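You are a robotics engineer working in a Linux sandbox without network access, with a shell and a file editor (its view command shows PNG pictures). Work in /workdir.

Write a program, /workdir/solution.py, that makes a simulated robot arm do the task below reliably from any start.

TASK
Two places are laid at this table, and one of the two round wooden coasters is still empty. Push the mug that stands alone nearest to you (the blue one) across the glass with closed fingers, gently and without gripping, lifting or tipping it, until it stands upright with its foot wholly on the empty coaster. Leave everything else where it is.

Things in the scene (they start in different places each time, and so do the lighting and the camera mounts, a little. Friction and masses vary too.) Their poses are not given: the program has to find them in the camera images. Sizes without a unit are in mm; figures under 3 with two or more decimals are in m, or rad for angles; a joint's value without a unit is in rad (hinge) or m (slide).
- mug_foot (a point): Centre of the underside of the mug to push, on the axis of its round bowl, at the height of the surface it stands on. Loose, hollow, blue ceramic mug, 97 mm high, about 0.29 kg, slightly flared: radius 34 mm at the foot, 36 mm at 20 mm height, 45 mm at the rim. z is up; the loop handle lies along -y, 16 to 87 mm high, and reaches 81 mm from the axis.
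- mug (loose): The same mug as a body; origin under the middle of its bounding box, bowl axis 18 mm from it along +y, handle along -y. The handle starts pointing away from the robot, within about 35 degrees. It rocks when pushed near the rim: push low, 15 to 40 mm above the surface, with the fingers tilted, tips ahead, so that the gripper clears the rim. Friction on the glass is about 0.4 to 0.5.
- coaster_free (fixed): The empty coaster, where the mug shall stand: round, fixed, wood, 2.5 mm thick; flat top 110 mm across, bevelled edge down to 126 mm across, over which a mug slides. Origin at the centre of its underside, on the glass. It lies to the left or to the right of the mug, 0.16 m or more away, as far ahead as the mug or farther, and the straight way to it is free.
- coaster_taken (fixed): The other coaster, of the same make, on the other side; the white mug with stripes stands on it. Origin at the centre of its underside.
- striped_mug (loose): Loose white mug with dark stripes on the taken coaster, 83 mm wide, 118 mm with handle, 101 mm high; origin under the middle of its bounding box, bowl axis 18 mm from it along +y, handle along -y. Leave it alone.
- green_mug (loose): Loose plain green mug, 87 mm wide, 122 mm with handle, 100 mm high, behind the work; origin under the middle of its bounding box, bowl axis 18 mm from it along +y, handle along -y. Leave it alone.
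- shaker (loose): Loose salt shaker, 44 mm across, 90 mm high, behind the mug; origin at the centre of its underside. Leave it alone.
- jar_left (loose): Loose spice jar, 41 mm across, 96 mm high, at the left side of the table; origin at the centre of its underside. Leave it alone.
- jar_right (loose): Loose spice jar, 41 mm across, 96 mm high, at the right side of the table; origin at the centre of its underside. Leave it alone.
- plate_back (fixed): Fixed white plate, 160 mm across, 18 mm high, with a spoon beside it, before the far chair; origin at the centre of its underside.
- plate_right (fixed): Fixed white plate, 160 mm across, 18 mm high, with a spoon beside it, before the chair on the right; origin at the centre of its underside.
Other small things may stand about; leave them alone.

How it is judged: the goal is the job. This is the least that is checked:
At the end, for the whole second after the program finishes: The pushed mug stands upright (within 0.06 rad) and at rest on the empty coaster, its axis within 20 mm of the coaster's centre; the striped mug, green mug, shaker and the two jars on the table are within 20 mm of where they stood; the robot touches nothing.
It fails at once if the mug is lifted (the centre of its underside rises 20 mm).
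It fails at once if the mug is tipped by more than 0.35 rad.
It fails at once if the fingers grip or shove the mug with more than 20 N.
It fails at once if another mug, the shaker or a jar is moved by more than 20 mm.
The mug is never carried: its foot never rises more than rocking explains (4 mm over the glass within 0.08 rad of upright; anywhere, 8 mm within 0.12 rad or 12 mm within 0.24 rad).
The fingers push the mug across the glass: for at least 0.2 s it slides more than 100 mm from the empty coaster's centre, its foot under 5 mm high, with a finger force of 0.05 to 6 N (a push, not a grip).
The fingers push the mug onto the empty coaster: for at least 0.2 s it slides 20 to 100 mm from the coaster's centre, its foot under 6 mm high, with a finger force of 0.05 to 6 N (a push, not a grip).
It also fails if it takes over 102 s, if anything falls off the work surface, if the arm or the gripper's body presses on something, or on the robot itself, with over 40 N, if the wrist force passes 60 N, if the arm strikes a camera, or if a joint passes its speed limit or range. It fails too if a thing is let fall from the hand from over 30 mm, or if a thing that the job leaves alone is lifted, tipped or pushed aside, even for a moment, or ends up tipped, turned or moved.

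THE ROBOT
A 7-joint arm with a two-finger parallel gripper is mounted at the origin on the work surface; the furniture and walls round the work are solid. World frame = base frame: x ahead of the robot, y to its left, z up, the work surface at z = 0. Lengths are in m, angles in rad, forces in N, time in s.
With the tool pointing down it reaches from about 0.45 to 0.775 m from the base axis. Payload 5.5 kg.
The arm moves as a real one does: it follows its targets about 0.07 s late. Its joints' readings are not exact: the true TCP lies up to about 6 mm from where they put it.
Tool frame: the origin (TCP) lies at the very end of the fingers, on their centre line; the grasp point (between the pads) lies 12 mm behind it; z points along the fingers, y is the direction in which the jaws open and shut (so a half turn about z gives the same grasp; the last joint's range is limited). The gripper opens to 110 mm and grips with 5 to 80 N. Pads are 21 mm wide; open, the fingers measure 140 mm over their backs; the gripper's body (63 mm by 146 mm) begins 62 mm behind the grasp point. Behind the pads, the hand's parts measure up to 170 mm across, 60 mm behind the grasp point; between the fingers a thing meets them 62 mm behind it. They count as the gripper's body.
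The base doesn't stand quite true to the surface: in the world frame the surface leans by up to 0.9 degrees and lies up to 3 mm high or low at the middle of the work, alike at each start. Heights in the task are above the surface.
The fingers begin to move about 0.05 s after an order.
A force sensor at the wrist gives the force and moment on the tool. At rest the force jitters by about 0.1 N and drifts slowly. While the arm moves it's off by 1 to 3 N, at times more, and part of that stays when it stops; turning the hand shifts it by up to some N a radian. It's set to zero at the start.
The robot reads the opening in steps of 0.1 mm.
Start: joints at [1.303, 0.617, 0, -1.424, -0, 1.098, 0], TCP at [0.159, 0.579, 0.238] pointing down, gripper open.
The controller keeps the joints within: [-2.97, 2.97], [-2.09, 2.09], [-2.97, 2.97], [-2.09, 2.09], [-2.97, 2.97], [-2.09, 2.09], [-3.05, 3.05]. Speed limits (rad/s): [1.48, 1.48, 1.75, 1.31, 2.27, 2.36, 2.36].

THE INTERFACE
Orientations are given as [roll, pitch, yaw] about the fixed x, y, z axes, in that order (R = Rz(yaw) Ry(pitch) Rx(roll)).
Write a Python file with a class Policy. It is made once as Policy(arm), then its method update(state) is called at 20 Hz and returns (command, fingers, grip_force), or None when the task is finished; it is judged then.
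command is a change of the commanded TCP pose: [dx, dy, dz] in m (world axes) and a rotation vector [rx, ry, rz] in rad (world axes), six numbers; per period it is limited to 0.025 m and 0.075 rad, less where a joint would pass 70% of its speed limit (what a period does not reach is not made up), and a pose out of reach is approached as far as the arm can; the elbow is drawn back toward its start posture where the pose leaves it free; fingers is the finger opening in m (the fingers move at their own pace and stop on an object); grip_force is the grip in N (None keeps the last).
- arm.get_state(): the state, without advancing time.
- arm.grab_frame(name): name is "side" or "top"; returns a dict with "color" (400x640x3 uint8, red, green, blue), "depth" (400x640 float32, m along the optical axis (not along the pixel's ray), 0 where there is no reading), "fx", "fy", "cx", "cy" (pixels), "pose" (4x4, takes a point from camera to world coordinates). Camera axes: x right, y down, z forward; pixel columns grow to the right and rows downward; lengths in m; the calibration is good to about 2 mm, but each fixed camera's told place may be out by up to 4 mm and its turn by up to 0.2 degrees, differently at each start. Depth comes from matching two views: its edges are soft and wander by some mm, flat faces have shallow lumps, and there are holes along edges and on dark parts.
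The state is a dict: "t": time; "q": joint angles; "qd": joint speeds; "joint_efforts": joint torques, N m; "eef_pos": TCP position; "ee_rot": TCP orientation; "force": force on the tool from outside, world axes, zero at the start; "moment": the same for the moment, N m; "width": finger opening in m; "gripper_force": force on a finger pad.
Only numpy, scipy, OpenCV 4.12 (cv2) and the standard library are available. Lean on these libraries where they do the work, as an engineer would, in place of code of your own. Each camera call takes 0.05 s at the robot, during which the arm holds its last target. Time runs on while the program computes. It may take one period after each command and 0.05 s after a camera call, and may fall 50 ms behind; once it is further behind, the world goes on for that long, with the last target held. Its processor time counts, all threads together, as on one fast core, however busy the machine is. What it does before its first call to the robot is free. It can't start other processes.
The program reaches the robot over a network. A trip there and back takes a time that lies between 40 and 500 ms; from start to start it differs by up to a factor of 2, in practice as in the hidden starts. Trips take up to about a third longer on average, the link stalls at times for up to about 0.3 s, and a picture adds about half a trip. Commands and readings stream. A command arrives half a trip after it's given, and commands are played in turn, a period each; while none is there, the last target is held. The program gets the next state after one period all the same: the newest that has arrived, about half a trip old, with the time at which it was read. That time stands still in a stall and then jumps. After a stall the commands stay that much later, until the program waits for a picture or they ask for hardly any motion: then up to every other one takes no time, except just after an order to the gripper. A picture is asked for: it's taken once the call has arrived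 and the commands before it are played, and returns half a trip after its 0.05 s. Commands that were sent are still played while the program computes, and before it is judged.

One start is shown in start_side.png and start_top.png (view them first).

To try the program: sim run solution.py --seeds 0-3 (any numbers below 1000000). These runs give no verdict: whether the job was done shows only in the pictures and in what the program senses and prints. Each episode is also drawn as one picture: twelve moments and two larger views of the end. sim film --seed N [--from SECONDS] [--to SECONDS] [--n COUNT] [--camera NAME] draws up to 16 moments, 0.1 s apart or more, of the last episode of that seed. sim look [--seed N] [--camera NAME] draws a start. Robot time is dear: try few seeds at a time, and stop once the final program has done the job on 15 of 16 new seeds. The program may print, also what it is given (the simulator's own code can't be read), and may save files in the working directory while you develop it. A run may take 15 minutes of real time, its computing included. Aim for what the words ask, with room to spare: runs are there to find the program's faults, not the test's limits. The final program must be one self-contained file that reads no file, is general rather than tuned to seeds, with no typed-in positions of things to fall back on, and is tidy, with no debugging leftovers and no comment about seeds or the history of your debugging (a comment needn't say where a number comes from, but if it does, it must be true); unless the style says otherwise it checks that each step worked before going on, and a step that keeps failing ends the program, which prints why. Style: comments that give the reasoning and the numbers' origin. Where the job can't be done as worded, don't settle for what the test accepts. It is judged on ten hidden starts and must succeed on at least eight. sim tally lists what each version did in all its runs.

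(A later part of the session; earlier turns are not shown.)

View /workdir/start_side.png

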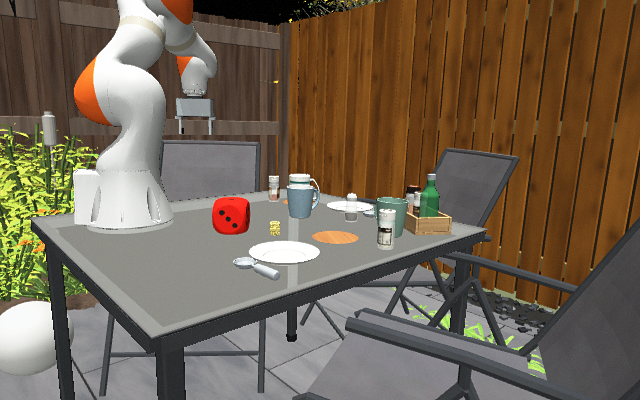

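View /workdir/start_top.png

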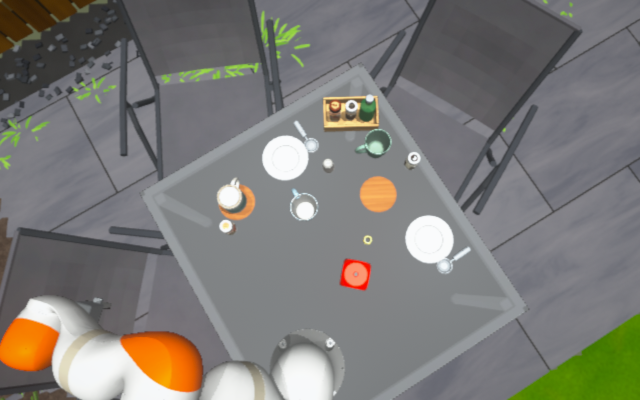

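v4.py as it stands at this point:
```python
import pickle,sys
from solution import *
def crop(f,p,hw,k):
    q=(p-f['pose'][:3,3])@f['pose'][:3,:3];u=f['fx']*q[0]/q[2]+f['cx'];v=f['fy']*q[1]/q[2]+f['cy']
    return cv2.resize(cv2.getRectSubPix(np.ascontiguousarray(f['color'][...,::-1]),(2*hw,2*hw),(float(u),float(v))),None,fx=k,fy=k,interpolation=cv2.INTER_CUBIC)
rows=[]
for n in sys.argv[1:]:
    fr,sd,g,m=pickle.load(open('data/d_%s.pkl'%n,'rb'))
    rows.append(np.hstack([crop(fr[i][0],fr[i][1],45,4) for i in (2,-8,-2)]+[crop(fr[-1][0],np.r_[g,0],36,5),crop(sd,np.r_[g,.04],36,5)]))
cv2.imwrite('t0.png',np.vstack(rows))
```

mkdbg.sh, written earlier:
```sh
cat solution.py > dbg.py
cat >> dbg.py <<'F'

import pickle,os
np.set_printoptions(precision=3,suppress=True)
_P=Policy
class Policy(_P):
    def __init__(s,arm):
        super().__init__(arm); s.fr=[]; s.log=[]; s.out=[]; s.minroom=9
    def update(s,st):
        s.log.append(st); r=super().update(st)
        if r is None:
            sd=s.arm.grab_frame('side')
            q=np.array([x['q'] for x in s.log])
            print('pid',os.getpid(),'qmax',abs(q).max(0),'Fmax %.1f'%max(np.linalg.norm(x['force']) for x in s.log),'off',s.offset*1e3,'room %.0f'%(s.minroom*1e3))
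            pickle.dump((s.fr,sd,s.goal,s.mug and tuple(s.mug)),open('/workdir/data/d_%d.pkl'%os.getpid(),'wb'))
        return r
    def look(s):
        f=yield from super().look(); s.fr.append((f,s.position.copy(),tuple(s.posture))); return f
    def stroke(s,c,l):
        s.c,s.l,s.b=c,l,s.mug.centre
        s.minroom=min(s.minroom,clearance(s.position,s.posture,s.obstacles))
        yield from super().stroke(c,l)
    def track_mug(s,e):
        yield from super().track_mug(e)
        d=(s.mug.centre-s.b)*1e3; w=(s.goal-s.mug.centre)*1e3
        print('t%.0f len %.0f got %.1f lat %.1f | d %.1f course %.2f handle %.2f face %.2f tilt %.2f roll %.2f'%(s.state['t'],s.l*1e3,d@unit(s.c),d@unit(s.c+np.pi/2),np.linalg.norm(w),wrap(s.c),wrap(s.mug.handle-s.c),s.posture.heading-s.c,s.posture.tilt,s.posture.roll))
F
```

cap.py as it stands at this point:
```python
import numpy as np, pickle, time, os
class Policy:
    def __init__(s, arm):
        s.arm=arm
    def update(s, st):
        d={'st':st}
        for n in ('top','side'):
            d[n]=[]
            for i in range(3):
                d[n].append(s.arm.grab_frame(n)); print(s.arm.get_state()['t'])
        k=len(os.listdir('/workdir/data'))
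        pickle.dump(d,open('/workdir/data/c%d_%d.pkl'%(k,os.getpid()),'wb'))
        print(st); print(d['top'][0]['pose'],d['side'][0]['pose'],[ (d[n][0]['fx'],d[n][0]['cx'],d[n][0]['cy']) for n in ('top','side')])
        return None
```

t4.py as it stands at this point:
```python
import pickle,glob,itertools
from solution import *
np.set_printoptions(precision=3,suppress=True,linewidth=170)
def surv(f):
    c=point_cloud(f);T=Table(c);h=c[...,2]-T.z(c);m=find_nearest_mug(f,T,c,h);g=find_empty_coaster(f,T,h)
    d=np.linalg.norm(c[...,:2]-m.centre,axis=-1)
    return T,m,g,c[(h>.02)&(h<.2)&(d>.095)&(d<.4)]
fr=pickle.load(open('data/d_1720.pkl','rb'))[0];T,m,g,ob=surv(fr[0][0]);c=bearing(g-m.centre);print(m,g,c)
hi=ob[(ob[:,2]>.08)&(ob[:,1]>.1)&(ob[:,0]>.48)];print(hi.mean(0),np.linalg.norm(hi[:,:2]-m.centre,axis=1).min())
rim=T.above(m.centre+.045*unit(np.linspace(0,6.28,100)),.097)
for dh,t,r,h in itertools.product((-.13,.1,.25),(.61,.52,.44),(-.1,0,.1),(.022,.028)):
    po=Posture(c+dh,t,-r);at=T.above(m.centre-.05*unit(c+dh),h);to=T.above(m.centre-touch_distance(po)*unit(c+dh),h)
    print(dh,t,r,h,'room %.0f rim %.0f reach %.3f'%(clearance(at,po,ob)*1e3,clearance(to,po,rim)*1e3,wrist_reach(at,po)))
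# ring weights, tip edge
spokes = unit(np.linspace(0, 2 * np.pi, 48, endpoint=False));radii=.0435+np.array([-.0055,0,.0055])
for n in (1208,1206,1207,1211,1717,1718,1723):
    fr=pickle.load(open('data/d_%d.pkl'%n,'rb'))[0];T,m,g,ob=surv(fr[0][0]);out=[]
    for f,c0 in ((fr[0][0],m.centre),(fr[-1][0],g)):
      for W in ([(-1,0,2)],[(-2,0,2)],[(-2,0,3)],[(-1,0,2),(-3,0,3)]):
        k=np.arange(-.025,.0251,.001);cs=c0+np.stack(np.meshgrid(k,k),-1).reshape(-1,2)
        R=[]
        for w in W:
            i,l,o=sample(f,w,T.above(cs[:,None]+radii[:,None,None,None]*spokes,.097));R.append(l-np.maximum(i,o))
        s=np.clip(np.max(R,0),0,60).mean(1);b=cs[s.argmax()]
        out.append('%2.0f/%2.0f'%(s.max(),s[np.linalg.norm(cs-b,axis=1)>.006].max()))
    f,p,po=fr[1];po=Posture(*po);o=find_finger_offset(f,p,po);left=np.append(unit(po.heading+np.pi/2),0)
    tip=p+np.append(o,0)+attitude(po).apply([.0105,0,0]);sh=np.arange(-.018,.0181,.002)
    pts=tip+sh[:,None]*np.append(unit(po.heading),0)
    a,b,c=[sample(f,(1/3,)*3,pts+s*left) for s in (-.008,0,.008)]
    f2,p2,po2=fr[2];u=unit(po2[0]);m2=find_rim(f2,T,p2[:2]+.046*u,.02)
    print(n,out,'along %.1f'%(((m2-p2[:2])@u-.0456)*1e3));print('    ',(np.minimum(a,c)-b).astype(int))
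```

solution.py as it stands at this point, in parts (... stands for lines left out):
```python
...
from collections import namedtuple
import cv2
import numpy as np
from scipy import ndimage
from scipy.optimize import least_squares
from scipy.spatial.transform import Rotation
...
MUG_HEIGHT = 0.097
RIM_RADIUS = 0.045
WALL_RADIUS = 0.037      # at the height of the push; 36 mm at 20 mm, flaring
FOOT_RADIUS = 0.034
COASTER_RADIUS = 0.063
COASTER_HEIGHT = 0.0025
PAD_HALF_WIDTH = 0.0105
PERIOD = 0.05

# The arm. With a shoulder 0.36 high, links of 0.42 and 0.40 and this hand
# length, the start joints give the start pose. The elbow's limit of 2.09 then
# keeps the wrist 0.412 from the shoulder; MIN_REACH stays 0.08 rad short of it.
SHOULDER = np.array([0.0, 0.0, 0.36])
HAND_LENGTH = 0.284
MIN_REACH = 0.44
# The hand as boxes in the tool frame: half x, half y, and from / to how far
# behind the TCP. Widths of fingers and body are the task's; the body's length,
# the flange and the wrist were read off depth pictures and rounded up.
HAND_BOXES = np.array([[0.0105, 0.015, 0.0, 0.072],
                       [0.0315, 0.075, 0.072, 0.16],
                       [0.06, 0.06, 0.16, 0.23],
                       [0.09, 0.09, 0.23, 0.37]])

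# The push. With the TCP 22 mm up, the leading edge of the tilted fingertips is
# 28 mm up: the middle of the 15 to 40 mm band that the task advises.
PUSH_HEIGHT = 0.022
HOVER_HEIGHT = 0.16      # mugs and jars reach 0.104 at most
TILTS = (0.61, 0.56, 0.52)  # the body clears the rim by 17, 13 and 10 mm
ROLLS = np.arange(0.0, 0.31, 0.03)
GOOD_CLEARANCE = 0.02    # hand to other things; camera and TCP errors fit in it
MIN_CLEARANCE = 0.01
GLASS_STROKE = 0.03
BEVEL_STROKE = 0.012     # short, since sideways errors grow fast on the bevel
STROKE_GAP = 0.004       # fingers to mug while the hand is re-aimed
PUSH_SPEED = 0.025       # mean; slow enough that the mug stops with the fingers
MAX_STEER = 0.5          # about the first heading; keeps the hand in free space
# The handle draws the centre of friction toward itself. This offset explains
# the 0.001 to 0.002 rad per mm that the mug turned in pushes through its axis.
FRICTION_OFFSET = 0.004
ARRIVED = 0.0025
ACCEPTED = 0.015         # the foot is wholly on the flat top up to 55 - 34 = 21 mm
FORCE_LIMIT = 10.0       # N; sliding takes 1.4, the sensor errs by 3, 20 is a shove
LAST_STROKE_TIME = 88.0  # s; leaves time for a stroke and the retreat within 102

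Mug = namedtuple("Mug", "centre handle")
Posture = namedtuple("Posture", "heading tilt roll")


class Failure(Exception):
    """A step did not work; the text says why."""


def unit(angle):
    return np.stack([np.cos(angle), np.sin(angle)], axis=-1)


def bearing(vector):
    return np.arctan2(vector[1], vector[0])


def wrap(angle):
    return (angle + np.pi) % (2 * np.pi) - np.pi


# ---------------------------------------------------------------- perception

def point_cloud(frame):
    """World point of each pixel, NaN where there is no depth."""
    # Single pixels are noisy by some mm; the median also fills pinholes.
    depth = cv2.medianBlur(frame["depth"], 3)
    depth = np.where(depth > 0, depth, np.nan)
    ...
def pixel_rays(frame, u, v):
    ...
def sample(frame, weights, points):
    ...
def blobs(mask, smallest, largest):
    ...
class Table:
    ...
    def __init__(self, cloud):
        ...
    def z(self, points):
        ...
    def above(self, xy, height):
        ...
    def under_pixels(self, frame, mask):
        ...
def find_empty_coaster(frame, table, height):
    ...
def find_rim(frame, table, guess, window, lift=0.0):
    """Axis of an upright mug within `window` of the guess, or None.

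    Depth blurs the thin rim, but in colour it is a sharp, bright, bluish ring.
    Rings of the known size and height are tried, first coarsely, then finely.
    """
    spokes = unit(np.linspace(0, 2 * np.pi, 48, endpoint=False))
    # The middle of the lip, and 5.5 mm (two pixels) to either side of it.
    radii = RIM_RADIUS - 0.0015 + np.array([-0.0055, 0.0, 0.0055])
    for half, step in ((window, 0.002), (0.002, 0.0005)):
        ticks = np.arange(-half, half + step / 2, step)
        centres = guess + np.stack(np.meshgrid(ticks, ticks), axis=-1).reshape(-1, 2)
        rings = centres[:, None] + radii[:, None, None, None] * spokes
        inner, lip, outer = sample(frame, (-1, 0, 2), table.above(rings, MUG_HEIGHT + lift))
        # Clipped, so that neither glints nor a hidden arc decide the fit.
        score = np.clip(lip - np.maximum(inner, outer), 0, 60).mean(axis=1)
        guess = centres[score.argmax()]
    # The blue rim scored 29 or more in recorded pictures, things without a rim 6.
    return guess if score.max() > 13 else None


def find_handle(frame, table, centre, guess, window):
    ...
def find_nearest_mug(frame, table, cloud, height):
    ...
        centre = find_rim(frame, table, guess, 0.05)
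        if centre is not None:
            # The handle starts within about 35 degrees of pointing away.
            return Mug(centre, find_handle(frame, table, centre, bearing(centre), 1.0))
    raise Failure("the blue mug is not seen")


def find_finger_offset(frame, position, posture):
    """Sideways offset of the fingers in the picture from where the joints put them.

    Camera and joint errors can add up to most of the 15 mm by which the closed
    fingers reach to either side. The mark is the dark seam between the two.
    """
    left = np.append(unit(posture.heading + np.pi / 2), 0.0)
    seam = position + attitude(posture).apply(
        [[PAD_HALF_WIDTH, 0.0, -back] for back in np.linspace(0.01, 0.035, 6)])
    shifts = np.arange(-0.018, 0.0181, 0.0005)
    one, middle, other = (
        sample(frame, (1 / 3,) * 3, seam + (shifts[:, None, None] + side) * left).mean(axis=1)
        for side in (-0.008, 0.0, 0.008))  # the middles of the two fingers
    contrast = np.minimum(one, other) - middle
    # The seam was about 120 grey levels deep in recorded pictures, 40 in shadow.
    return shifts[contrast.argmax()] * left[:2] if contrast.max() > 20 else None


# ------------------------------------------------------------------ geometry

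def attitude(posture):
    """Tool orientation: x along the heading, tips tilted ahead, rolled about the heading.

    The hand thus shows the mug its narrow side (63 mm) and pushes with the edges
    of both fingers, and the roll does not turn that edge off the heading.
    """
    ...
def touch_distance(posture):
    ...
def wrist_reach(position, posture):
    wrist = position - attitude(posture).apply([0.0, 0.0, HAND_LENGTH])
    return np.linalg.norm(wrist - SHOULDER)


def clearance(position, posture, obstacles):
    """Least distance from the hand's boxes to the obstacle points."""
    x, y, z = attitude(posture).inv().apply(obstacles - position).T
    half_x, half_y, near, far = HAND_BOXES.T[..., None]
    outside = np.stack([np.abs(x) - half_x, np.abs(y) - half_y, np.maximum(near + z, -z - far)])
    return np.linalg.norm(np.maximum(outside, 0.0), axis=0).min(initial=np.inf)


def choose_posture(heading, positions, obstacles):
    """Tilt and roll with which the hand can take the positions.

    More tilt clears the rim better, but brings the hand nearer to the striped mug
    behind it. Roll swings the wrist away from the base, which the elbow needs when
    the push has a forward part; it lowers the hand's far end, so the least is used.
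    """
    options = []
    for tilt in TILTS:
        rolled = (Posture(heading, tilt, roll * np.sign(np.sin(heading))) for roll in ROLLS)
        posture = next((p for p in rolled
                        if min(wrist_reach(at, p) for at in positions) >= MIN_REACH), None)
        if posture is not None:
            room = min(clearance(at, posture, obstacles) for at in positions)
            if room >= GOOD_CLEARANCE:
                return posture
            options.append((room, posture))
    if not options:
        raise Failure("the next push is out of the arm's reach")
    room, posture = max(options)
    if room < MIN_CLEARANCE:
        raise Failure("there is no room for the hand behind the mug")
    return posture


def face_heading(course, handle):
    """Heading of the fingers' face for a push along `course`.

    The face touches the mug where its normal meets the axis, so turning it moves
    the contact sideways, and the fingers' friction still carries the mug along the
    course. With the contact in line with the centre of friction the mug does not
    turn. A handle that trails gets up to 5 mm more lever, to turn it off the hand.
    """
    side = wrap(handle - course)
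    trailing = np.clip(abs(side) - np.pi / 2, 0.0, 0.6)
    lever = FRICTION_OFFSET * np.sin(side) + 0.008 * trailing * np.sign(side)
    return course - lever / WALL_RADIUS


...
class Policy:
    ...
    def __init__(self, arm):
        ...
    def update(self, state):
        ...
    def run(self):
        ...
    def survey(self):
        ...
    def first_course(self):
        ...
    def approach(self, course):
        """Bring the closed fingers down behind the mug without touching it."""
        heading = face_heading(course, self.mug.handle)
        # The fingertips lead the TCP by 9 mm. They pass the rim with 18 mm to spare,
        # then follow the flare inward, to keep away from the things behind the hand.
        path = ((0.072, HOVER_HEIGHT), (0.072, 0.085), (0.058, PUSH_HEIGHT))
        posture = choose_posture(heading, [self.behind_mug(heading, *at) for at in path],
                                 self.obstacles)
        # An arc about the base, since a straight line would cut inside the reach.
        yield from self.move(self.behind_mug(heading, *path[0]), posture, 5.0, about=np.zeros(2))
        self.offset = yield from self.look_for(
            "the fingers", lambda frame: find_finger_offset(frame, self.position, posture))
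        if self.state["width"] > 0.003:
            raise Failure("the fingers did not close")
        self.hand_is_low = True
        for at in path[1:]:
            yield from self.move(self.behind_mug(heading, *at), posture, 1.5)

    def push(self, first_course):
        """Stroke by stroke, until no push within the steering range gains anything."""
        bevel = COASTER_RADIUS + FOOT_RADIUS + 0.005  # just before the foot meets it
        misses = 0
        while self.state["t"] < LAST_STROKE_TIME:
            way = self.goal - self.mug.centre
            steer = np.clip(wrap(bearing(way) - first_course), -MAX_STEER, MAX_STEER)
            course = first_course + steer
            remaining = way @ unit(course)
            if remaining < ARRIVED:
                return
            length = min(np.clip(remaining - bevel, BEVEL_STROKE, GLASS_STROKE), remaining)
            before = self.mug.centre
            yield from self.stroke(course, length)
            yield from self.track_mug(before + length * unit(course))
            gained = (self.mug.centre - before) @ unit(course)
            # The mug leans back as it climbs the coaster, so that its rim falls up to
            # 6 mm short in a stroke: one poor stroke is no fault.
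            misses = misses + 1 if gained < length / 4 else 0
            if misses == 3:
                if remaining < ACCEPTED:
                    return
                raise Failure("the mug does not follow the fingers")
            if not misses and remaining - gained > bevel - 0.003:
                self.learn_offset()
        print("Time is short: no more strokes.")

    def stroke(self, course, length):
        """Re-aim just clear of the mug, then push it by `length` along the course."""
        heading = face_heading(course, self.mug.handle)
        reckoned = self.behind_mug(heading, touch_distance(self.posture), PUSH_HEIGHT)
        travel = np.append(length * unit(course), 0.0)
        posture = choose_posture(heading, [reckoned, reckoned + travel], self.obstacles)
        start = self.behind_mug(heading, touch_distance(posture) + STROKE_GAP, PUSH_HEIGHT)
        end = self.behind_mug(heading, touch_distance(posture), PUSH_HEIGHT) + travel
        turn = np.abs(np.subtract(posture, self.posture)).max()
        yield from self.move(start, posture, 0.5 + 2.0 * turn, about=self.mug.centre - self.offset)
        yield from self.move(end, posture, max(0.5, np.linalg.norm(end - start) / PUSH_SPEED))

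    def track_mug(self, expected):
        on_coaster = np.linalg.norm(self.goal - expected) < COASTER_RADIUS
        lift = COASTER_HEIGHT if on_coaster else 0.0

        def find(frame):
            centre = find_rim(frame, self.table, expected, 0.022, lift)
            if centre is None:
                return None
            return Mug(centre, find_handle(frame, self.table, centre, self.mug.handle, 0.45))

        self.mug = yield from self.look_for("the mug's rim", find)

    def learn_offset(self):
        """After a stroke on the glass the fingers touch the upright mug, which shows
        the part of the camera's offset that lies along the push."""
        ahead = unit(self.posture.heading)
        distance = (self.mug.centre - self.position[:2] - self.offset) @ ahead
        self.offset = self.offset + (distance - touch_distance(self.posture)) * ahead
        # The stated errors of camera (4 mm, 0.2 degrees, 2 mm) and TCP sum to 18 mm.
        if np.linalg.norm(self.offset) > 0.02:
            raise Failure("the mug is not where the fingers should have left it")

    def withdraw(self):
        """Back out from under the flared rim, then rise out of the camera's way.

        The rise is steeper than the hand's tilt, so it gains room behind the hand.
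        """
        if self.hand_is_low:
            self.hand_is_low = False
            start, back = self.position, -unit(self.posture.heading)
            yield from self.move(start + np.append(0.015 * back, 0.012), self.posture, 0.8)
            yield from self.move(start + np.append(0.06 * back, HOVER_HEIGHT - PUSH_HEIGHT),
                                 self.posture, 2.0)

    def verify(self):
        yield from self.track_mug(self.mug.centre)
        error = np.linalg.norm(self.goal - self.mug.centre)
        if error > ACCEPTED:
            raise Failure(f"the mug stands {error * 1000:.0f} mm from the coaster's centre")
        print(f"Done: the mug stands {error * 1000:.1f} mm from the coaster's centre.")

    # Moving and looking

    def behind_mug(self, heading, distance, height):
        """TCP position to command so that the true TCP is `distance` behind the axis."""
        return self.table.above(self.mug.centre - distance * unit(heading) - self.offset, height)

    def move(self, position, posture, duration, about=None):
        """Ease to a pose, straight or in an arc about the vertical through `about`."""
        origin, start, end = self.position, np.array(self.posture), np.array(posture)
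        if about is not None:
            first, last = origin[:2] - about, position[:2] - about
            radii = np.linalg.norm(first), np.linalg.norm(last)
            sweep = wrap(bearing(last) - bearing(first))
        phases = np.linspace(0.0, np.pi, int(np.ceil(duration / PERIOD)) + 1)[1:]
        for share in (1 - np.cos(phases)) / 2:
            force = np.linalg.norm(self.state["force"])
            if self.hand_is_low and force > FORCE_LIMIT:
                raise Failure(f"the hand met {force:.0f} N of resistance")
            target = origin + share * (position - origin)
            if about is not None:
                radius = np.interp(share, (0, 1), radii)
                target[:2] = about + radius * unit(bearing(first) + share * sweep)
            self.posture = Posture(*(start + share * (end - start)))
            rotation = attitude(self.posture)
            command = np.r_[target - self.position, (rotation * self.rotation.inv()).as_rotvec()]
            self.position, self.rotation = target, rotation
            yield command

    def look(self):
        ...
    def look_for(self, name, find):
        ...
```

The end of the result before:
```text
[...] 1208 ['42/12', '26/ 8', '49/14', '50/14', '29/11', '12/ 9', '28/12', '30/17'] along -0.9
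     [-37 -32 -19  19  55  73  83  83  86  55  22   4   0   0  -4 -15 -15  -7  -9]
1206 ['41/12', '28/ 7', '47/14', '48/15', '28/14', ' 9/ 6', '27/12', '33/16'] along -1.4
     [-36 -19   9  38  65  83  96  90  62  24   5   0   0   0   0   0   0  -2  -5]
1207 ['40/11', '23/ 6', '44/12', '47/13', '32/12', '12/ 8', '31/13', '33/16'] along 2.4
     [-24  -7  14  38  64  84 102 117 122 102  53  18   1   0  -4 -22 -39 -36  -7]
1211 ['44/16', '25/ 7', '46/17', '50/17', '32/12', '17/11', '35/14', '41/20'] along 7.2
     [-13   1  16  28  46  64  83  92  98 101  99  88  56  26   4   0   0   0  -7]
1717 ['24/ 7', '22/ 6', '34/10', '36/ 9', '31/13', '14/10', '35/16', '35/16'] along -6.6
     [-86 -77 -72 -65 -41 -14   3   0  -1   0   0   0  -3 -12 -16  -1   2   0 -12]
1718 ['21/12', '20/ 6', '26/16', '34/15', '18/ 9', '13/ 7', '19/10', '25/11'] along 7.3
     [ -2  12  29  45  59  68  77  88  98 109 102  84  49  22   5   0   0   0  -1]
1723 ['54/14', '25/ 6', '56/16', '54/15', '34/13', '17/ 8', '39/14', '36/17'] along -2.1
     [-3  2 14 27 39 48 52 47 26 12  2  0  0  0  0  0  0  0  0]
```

```bash
cd /workdir; python3 - <<'E'
s=open('solution.py').read()
def rep(a,b):
    global s
    assert s.count(a)==1,a
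    s=s.replace(a,b)
def span(a,b,new):
    global s
    i=s.index(a);j=s.index(b,i);s=s[:i]+new+s[j:]
span('# The arm. With','# The hand as boxes','''# The arm. With a shoulder 0.36 high, links of 0.42 and 0.40 and this length from
# wrist to TCP, the start joints give the start pose. The elbow's limit of 2.09 then
# keeps the wrist 0.412 from the shoulder; MIN_REACH, from the base axis, adds room.
HAND_LENGTH = 0.284
MIN_REACH = 0.435
''')
span('# The push. With','GOOD_CLEARANCE','''# The push. The leading edge of the tilted fingertips lies 4 to 6 mm above the TCP,
# so it touches 28 to 32 mm up, inside the 15 to 40 mm that the task advises.
# A steeper hand pushes higher: its body then clears the rim by 16, 11 and 10 mm.
PUSH_HEIGHTS = {0.61: 0.022, 0.52: 0.025, 0.44: 0.028}  # by tilt, in order of choice
ROLLS = sorted(np.arange(-4, 11) * 0.03, key=abs)
HOVER_HEIGHT = 0.16      # mugs and jars reach 0.104 at most
''')
rep("GOOD_CLEARANCE = 0.02    # hand to other things; camera and TCP errors fit in it","GOOD_CLEARANCE = 0.02    # hand to other things, whose edges in depth wander by some mm")
rep('''        inner, lip, outer = sample(frame, (-1, 0, 2), table.above(rings, MUG_HEIGHT + lift))
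        # Clipped, so that neither glints nor a hidden arc decide the fit.
        score = np.clip(lip - np.maximum(inner, outer), 0, 60).mean(axis=1)
''','''        rings = table.above(rings, MUG_HEIGHT + lift)
        # The lip stands out by brightness, or, next to a sunlit inner wall, by hue alone.
        views = (sample(frame, weights, rings) for weights in ((-1, 0, 2), (-3, 0, 3)))
        ridge = np.max([lip - np.maximum(inner, outer) for inner, lip, outer in views], axis=0)
        # Clipped, so that neither glints nor a hidden arc decide the fit.
        score = np.clip(ridge, 0, 60).mean(axis=1)
''')
rep('''        ticks = np.arange(-half, half + step / 2, step)
        centres = guess + np.stack(np.meshgrid(ticks, ticks), axis=-1).reshape(-1, 2)
''','''        centres = guess + square_grid(half, step)
''')
rep('''# ---------------------------------------------------------------- perception''','''def square_grid(half, step):
    ticks = np.arange(-half, half + step / 2, step)
    return np.stack(np.meshgrid(ticks, ticks), axis=-1).reshape(-1, 2)


# ---------------------------------------------------------------- perception''')
span('def find_finger_offset','# ------------------------------------------------------------------ geometry','''def find_finger_offset(frame, position, posture):
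    """Level offset of the fingertips in the picture from where the joints put them.

    Camera and joint errors can add up to the 15 mm by which the closed fingers reach
    to either side. The mark is the dark seam between them, which ends at the tips.
    """
    rotation = attitude(posture)
    along = np.linspace(-0.021, 0.021, 8)  # half on the fingers, half beyond the tips
    seam = position + rotation.apply([[PAD_HALF_WIDTH, 0.0, z] for z in along])
    shifts = square_grid(0.018, 0.001)
    seams = seam + np.pad(shifts, ((0, 0), (0, 1)))[:, None]
    one, middle, other = (
        sample(frame, (1 / 3,) * 3, seams + rotation.apply([0.0, y, 0.0]))
        for y in (-0.008, 0.0, 0.008))  # the middles of the two fingers
    contrast = np.minimum(one, other) - middle
    score = contrast[:, :4].mean(axis=1) - np.abs(contrast[:, 4:]).mean(axis=1)
    # The fingers scored 30 or more in recorded pictures; bare glass gives about 0.
    return shifts[score.argmax()] if score.max() > 10 else None


''')
rep('''    return np.linalg.norm(wrist - SHOULDER)''','''    return np.linalg.norm(wrist[:2])''')
span('def choose_posture','def face_heading','''def choose_posture(heading, path, obstacles):
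    """Tilt and roll with which the hand can take the positions `path(posture)`.

    More tilt clears the rim better, but brings the hand nearer to the striped mug
    behind it. Roll one way swings the wrist away from the base, which the elbow needs
    when the push has a forward part; the other way it raises the hand's far end.
    """
    options = []
    for tilt in PUSH_HEIGHTS:
        for roll in ROLLS:
            posture = Posture(heading, tilt, roll * np.sign(np.sin(heading)))
            positions = path(posture)
            if min(wrist_reach(at, posture) for at in positions) >= MIN_REACH:
                room = min(clearance(at, posture, obstacles) for at in positions)
                if room >= GOOD_CLEARANCE:
                    return posture
                options.append((room, posture))
    if not options:
        raise Failure("the next push is out of the arm's reach")
    room, posture = max(options)
    if room < MIN_CLEARANCE:
        raise Failure("there is no room for the hand behind the mug")
    return posture


''')
span('''        heading = face_heading(course, self.mug.handle)
        # The fingertips lead''','    def push(','''        heading = face_heading(course, self.mug.handle)

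        def path(posture):
            # The fingertips pass the rim with 14 mm to spare, then move in under its
            # flare, which keeps the hand away from the things behind it.
            outside = touch_distance(posture) - WALL_RADIUS + RIM_RADIUS + 0.014
            return [self.behind_mug(heading, outside, HOVER_HEIGHT),
                    self.behind_mug(heading, outside, MUG_HEIGHT - 0.012),
                    self.at_mug(posture, STROKE_GAP)]

        # An arc about the base, since a straight line would cut inside the reach.
        posture = self.plan(heading, path)
        yield from self.move(path(posture)[0], posture, 5.0, about=np.zeros(2))
        self.offset = yield from self.look_for(
            "the fingers", lambda frame: find_finger_offset(frame, self.position, self.posture))
        if self.state["width"] > 0.003:
            raise Failure("the fingers did not close")
        posture = self.plan(heading, path)
        self.hand_is_low = True
        for position, duration in zip(path(posture), (0.8, 1.5, 1.8)):
            yield from self.move(position, posture, duration)

''')
span('''        reckoned = ''','        turn = np.abs','''        travel = np.append(length * unit(course), 0.0)

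        def path(posture):
            return self.at_mug(posture, STROKE_GAP), self.at_mug(posture, 0.0) + travel

        posture = self.plan(heading, path)
        start, end = path(posture)
''')
span('''        """Back out from under''','    def verify','''        """Back out from under the flared rim, then rise out of the camera's way.

        The hand straightens as it rises, so that the wrist comes no nearer the base.
        """
        if self.hand_is_low:
            self.hand_is_low = False
            start, back = self.position, -unit(self.posture.heading)
            yield from self.move(start + np.append(0.012 * back, 0.015), self.posture, 0.8)
            yield from self.move(self.table.above(start[:2] + 0.055 * back, HOVER_HEIGHT),
                                 self.posture._replace(tilt=0.3), 2.0)

''')
rep('''    def move(self''','''    def at_mug(self, posture, gap):
        """TCP position to command for pushing, `gap` short of touching the mug."""
        return self.behind_mug(posture.heading, touch_distance(posture) + gap,
                               PUSH_HEIGHTS[posture.tilt])

    def plan(self, heading, path):
        return choose_posture(heading, path, self.obstacles - np.append(self.offset, 0.0))

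    def move(self''')
rep('''After a stroke on the glass the fingers touch the upright mug, which shows
        the part of the camera's offset that lies along the push."""''','''After a stroke on the glass the fingers touch the upright mug, which updates
        the part of the offset that lies along the push."""''')
open('solution.py','w').write(s)
m=open('mkdbg.sh').read()
m=m.replace('''s/^    return shifts.contrast/    print("seam",contrast.max())''','''s/^    return shifts.score/    print("seam",int(score.max()),shifts[score.argmax()])''')
m=m.replace("s.c,s.l,s.b=c,l,s.mug.centre","s.c,s.l,s.b=c,l,s.mug.centre; s.k=len(s.log)").replace("roll %.2f'%(","roll %.2f F %.1f'%(").replace("s.posture.roll))","s.posture.roll,max(np.linalg.norm(x['force']) for x in s.log[s.k:])))")
m=m.replace("s.position,s.posture,s.obstacles)","s.position+np.append(s.offset,0),s.posture,s.obstacles)").replace("            pickle.dump","            pickle.dump(s.log,open('/workdir/data/l_%d.pkl'%os.getpid(),'wb'))\n            pickle.dump")
open('mkdbg.sh','w').write(m)
E
sh mkdbg.sh
cat > t5.py <<'E'
import pickle,time,dbg
from dbg import *
from solution import Policy
for n in (1720,1208,1206,1207,1211,1717,1718,1723):
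    fr=pickle.load(open('data/d_%d.pkl'%n,'rb'))[0];SC.clear()
    f=fr[0][0];c=point_cloud(f);T=Table(c);h=c[...,2]-T.z(c);m=find_nearest_mug(f,T,c,h)
    print(n,SC)
    if len(fr)<3: continue
    f,p,po=fr[1];po=Posture(*po);o=find_finger_offset(f,p,po);u=unit(po[0]);print('  along,lat',o@u*1e3,o@unit(po[0]+np.pi/2)*1e3)
    find_finger_offset(f,p+[.0,0.,0]+np.append(.05*unit(po[0]-np.pi/2),0),po)
    f2,p2,po2=fr[2];u=unit(po2[0]);t=time.time();m2=find_rim(f2,T,p2[:2]+.046*u,.022)
    print('  by touch %.1f'%(((m2-p2[:2])@u-.0456)*1e3),time.time()-t)
E
python3 t5.py
```

```text
1720 [2, 4, 47]
1208 [1, 5, 50]
seam 99 [ 0.001 -0.001]
  along,lat -0.515087699247442 -1.3170742811565261
seam 0 [-0.013 -0.012]
  by touch -1.6 0.015617847442626953
1206 [2, 4, 48]
seam 115 [-0.005  0.001]
  along,lat -1.9426025912891915 -4.714477189712177
seam 0 [ 0.016 -0.005]
  by touch -1.9 0.025105714797973633
1207 [1, 4, 46]
seam 116 [0.001 0.001]
  along,lat 1.1951569571495768 -0.7560422261864989
seam 2 [ 0.    -0.018]
  by touch 1.3 0.016111373901367188
1211 [4, 4, 7, 50]
seam 99 [-0.002 -0.006]
  along,lat 5.77429064620784 -2.580226256186935
seam 0 [-0.017  0.005]
  by touch 7.2 0.016843318939208984
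1717 [1, 4, 36]
seam 59 [-0.005 -0.004]
  along,lat -5.981305619613509 2.2856034399649503
seam 0 [0.012 0.001]
  by touch -6.6 0.01599574089050293
1718 [1, 5, 33]
seam 94 [-0.003 -0.006]
  along,lat 5.534297016896736 -3.7909835832891248
seam 0 [-0.005  0.017]
  by touch 6.8 0.017023563385009766
1723 [5, 5, 5, 54]
seam 65 [0.    0.003]
  along,lat -2.9923675127052363 0.21386133102175148
seam 0 [-0.008  0.005]
  by touch -2.1 0.01546478271484375
```

```bash
cd /workdir; sim run dbg.py --seeds 106,111,127
```

```text
seed 106: ran (48.78 s, 0.18 s of it while the program computed)
  peaks (forces smoothed over 0.04 s; joint_speed as a share of its limit): {'wrist_N': 7.03, 'joint_speed': 0.37}
  printed:
    seam 69 [-0.005 -0.004]
    t14 len 30 got 29.1 lat 1.2 | d 183.1 course 0.94 handle -1.17 face 0.10 tilt 0.61 roll 0.21 F 2.9
    t17 len 30 got 29.6 lat -0.3 | d 153.5 course 0.93 handle -1.17 face 0.10 tilt 0.61 roll 0.21 F 2.4
    t19 len 30 got 29.1 lat 1.2 | d 124.4 course 0.93 handle -1.14 face 0.10 tilt 0.61 roll 0.15 F 2.3
    t22 len 22 got 22.1 lat 0.4 | d 102.3 course 0.92 handle -1.14 face 0.10 tilt 0.61 roll 0.12 F 2.1
    t24 len 12 got 10.4 lat -1.2 | d 91.9 course 0.92 handle -1.15 face 0.10 tilt 0.61 roll 0.06 F 2.1
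    t26 len 12 got 9.0 lat -1.0 | d 82.9 course 0.93 handle -1.17 face 0.10 tilt 0.61 roll 0.03 F 2.8
    t28 len 12 got 8.3 lat -0.8 | d 74.6 course 0.95 handle -1.23 face 0.10 tilt 0.61 roll 0.00 F 1.9
    t30 len 12 got 7.9 lat -1.1 | d 66.8 course 0.96 handle -1.25 face 0.10 tilt 0.61 roll 0.00 F 2.9
    t32 len 12 got 12.7 lat -0.1 | d 54.1 course 0.97 handle -1.32 face 0.10 tilt 0.61 roll 0.00 F 1.9
    t35 len 12 got 12.0 lat 0.0 | d 42.1 course 0.98 handle -1.33 face 0.10 tilt 0.61 roll 0.00 F 2.1
    t37 len 12 got 12.1 lat 0.7 | d 30.0 course 0.98 handle -1.34 face 0.11 tilt 0.61 roll 0.00 F 2.2
    t39 len 12 got 11.7 lat 0.4 | d 18.3 course 0.95 handle -1.29 face 0.10 tilt 0.61 roll 0.00 F 2.2
    t41 len 12 got 12.9 lat 1.3 | d 5.5 course 0.93 handle -1.28 face 0.10 tilt 0.61 roll 0.00 F 1.8
    t43 len 6 got 6.2 lat 0.1 | d 0.7 course 0.69 handle -1.01 face 0.09 tilt 0.61 roll 0.00 F 1.7
    t47 len 6 got 6.9 lat 0.1 | d 1.4 course 0.69 handle -1.02 face 0.09 tilt 0.30 roll 0.00 F 1.7
    Done: the mug stands 1.4 mm from the coaster's centre.
    pid 1853 qmax [1.303 1.028 0.646 2.012 0.986 1.289 2.441] Fmax 9.3 off [-6.133 -5.905] room 50
    scores [1, 4, 36, 43, 45, 41, 37, 38, 39, 39, 36, 31, 30, 29, 32, 37, 35, 21]
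seed 111: ran (50.45 s, 0.3 s of it while the program computed)
  peaks (forces smoothed over 0.04 s; joint_speed as a share of its limit): {'wrist_N': 4.23, 'joint_speed': 0.22}
  printed:
    seam 85 [-0.003 -0.006]
    t14 len 30 got 31.5 lat -0.4 | d 189.1 course -1.33 handle 1.21 face -0.10 tilt 0.61 roll 0.00 F 1.3
    t17 len 30 got 29.8 lat 1.1 | d 159.4 course -1.33 handle 1.24 face -0.10 tilt 0.61 roll 0.00 F 1.4
    t20 len 30 got 29.8 lat -1.0 | d 129.6 course -1.34 handle 1.27 face -0.10 tilt 0.61 roll 0.00 F 1.8
    t23 len 28 got 26.4 lat 1.3 | d 103.2 course -1.33 handle 1.30 face -0.10 tilt 0.61 roll 0.00 F 1.4
    t25 len 12 got 12.1 lat -1.6 | d 91.1 course -1.34 handle 1.30 face -0.10 tilt 0.61 roll 0.00 F 1.4
    t27 len 12 got 8.8 lat 1.8 | d 82.3 course -1.33 handle 1.27 face -0.10 tilt 0.61 roll 0.00 F 1.2
    t29 len 12 got 8.0 lat 0.4 | d 74.3 course -1.35 handle 1.32 face -0.10 tilt 0.61 roll 0.00 F 1.2
    t31 len 12 got 7.5 lat 0.5 | d 66.8 course -1.35 handle 1.32 face -0.10 tilt 0.61 roll 0.00 F 1.4
    t34 len 12 got 9.5 lat 0.0 | d 57.3 course -1.36 handle 1.36 face -0.10 tilt 0.61 roll 0.00 F 0.9
    t36 len 12 got 11.2 lat -1.4 | d 46.2 course -1.36 handle 1.39 face -0.11 tilt 0.61 roll 0.00 F 2.1
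    t38 len 12 got 11.5 lat 0.1 | d 34.6 course -1.33 handle 1.35 face -0.11 tilt 0.61 roll 0.00 F 2.3
    t40 len 12 got 11.9 lat -0.5 | d 22.8 course -1.33 handle 1.34 face -0.11 tilt 0.61 roll 0.00 F 1.7
    t42 len 12 got 11.7 lat -1.0 | d 11.1 course -1.31 handle 1.31 face -0.10 tilt 0.61 roll 0.00 F 1.3
    t44 len 11 got 11.4 lat -0.6 | d 0.7 course -1.23 handle 1.25 face -0.10 tilt 0.61 roll 0.00 F 1.3
    t48 len 11 got 11.8 lat -0.8 | d 1.1 course -1.23 handle 1.24 face -0.10 tilt 0.30 roll 0.00 F 1.4
    Done: the mug stands 1.1 mm from the coaster's centre.
    pid 1855 qmax [1.303 1.016 0.543 1.799 0.519 1.248 1.752] Fmax 6.2 off [-3.049 -5.654] room 27
    scores [1, 5, 33, 38, 40, 35, 31, 34, 30, 31, 29, 28, 32, 31, 30, 24, 26, 25]
seed 127: ran (64.94 s, 0.1 s of it while the program computed)
  peaks (forces smoothed over 0.04 s; joint_speed as a share of its limit): {'wrist_N': 1.53, 'joint_speed': 0.2}
  printed:
    seam 98 [-0.001 -0.001]
    t14 len 30 got 31.3 lat -0.9 | d 285.3 course -1.25 handle 1.60 face -0.12 tilt 0.52 roll 0.09 F 1.4
    t17 len 30 got 29.5 lat 0.2 | d 255.8 course -1.25 handle 1.63 face -0.11 tilt 0.61 roll 0.03 F 1.7
    t20 len 30 got 29.8 lat -0.5 | d 226.0 course -1.25 handle 1.62 face -0.12 tilt 0.61 roll 0.00 F 1.8
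    t23 len 30 got 29.4 lat -0.3 | d 196.6 course -1.24 handle 1.65 face -0.12 tilt 0.61 roll 0.00 F 1.3
    t26 len 30 got 30.2 lat -1.1 | d 166.4 course -1.24 handle 1.64 face -0.12 tilt 0.61 roll 0.00 F 1.3
    t29 len 30 got 29.4 lat -0.3 | d 137.1 course -1.24 handle 1.62 face -0.12 tilt 0.61 roll 0.00 F 1.8
    t32 len 30 got 29.4 lat -0.3 | d 107.7 course -1.23 handle 1.65 face -0.12 tilt 0.61 roll 0.00 F 1.2
    t34 len 12 got 11.7 lat -0.9 | d 96.1 course -1.23 handle 1.64 face -0.12 tilt 0.61 roll 0.00 F 1.2
    t36 len 12 got 9.8 lat 1.3 | d 86.2 course -1.22 handle 1.62 face -0.12 tilt 0.61 roll 0.00 F 2.5
    t39 len 12 got 8.0 lat -0.7 | d 78.2 course -1.24 handle 1.62 face -0.12 tilt 0.61 roll 0.00 F 1.1
    t41 len 12 got 7.4 lat 0.6 | d 70.8 course -1.23 handle 1.64 face -0.12 tilt 0.61 roll 0.00 F 1.1
    t43 len 12 got 6.5 lat -0.7 | d 64.3 course -1.24 handle 1.64 face -0.12 tilt 0.61 roll 0.00 F 1.3
    t45 len 12 got 8.4 lat 0.2 | d 56.0 course -1.22 handle 1.66 face -0.12 tilt 0.61 roll 0.00 F 2.2
    t47 len 12 got 10.7 lat -0.6 | d 45.2 course -1.23 handle 1.65 face -0.13 tilt 0.61 roll 0.00 F 1.5
    t50 len 12 got 10.1 lat -0.9 | d 35.2 course -1.22 handle 1.63 face -0.12 tilt 0.61 roll 0.00 F 2.0
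    t52 len 12 got 10.7 lat -0.6 | d 24.5 course -1.19 handle 1.60 face -0.12 tilt 0.61 roll 0.00 F 1.5
    t54 len 12 got 10.7 lat -0.5 | d 13.8 course -1.17 handle 1.60 face -0.11 tilt 0.61 roll 0.00 F 1.9
    t56 len 12 got 11.1 lat 0.4 | d 2.8 course -1.13 handle 1.55 face -0.11 tilt 0.61 roll 0.00 F 2.2
    t59 len 3 got 2.6 lat -0.5 | d 0.5 course -1.29 handle 1.74 face -0.14 tilt 0.61 roll 0.00 F 1.2
    t63 len 3 got 2.6 lat -0.5 | d 0.5 course -1.29 handle 1.73 face -0.14 tilt 0.30 roll 0.00 F 1.6
    Done: the mug stands 0.5 mm from the coaster's centre.
    pid 1856 qmax [1.303 1.062 0.592 1.939 0.55  1.173 1.755] Fmax 2.5 off [-1.165 -0.301] room 21
    scores [2, 4, 47, 45, 44, 47, 47, 48, 46, 40, 46, 41, 36, 34, 36, 37, 38, 36, 39, 34, 32, 38, 38]
seed 106 drawn, picture: /workdir/pics/film_19_106.png
seed 111 drawn, picture: /workdir/pics/film_19_111.png
seed 127 drawn, picture: /workdir/pics/film_19_127.png
3 run
```

```bash
cd /workdir; python3 - <<'E'
import pickle,numpy as np
np.set_printoptions(precision=3,suppress=True,linewidth=170)
for n in (1853,1855):
    L=pickle.load(open('data/l_%d.pkl'%n,'rb'))
    for s in L:
        if np.linalg.norm(s['force'])>3: print(n,round(s['t'],2),s['force'],s['moment'],s['eef_pos'],s['width'],s['gripper_force'])
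E
sim film --seed 106 --from 0.5 --to 3.5 --n 8 --camera side
```

```text
1853 3.7 [ 2.652 -5.923 -3.03 ] [-0.259 -0.604  0.057] [0.412 0.315 0.201] 0.00042600000000000005 0.0
1853 3.76 [ 2.265 -4.312 -0.278] [-0.305 -0.615  0.076] [0.415 0.308 0.2  ] 0.00042600000000000005 0.0
1853 3.91 [-3.052  8.741  0.98 ] [ 0.492 -0.236 -0.13 ] [0.415 0.307 0.2  ] 0.00042600000000000005 0.0
1853 3.94 [-3.316  6.348  0.771] [ 0.438 -0.274 -0.126] [0.416 0.304 0.199] 0.00042600000000000005 0.0
1853 4.3 [-2.657 -1.377  1.443] [-0.222 -0.554 -0.012] [0.44  0.23  0.191] 0.00042600000000000005 0.0
1855 4.65 [ 1.877 -5.9   -0.676] [ 0.261 -0.118  0.056] [0.474 0.235 0.186] 0.00042600000000000005 0.0
1855 4.7 [-1.299  2.465  1.146] [ 0.748  0.045 -0.03 ] [0.475 0.231 0.185] 0.00042600000000000005 0.0
1855 4.76 [-0.588  3.663  0.082] [ 0.735  0.027 -0.014] [0.477 0.224 0.185] 0.00042600000000000005 0.0
picture: /workdir/pics/part_1_106.png
```

```bash
cd /workdir; python3 v4.py 1853 1855 1856; python3 - <<'E'
import pickle,cv2,numpy as np
from solution import *
fr=pickle.load(open('data/d_1856.pkl','rb'))[0]
a,b=fr[0][0]['color'],fr[-1][0]['color']
im=cv2.resize(np.hstack([a[110:270,200:440],b[110:270,200:440],cv2.absdiff(a,b)[110:270,200:440]])[...,::-1],(1800,400))
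cv2.imwrite('t0.png',np.vstack([cv2.imread('t0.png'),im]))
E
```

View /workdir/t0.png

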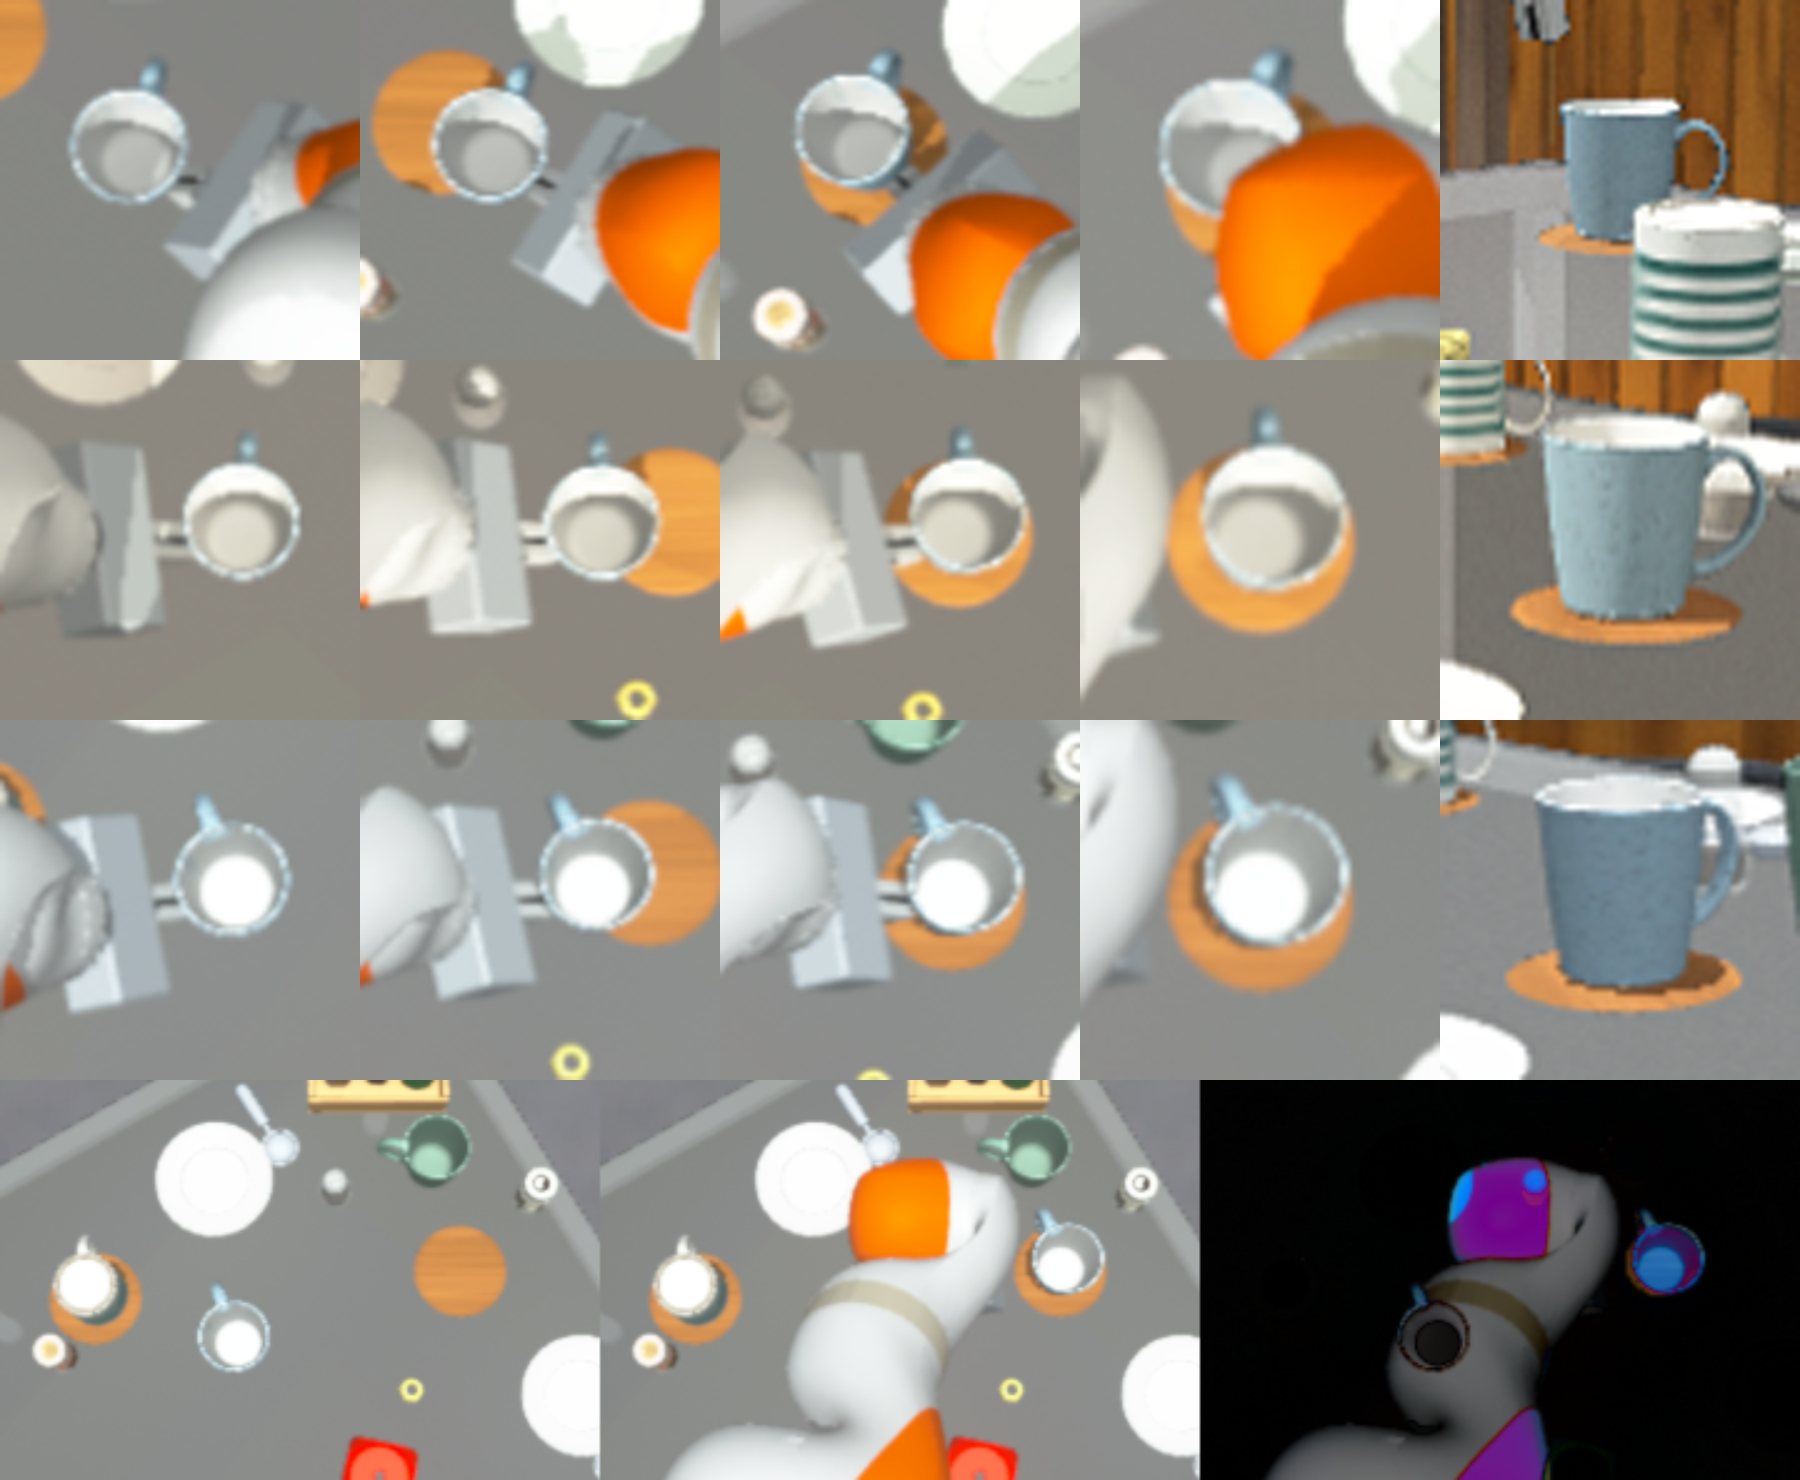

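```bash
cd /workdir; python3 - <<'E'
s=open('solution.py').read()
def rep(a,b):
    global s
    assert s.count(a)==1,a
    s=s.replace(a,b)
rep('''Back out from under the flared rim, then rise out of the camera's way.''','''Back out from under the flared rim, then rise.''')
rep('''    def verify(self):
''','''    def verify(self):
        """Swing the raised arm back about the base, out of the camera's way, and measure."""
        swing = -0.2 * np.sign(np.sin(self.posture.heading))
        yield from self.move(Rotation.from_euler("z", swing).apply(self.position),
                             self.posture._replace(heading=self.posture.heading + swing), 1.5)
''')
rep('''    """A step did not work; the text says why."""
''','''    """A step did not work; the text says why."""


class NoPosture(Failure):
    """The hand cannot be placed for a push."""
''')
rep('raise Failure("the next push is out','raise NoPosture("the next push is out')
rep('raise Failure("there is no room','raise NoPosture("there is no room')
rep('''            yield from self.stroke(course, length)
''','''            try:
                yield from self.stroke(course, length)
            except NoPosture:
                if np.linalg.norm(way) < ACCEPTED:  # only a last touch-up is lost
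                    return
                raise
''')
rep("ARRIVED = 0.0025\n","ARRIVED = 0.003\n")
rep("The blue rim scored 29 or more in recorded pictures, things without a rim 6.","In recorded pictures the blue rim scored over 20, things without a rim under 10.")
rep("The fingers scored 30 or more in recorded pictures; bare glass gives about 0.","In recorded pictures the fingers scored over 50, the glass beside them under 5.")
rep("score.max() > 10 else","score.max() > 15 else")
rep("LAST_STROKE_TIME = 88.0","LAST_STROKE_TIME = 85.0")
open('solution.py','w').write(s)
import pickle,cv2,numpy as np
cv2.imwrite('t0.png',np.hstack([cv2.resize(pickle.load(open('data/d_%d.pkl'%n,'rb'))[0][1][0]['color'][130:290,220:380,::-1],None,fx=3.5,fy=3.5) for n in (1853,1208,1856)]))
E
```

View /workdir/t0.png

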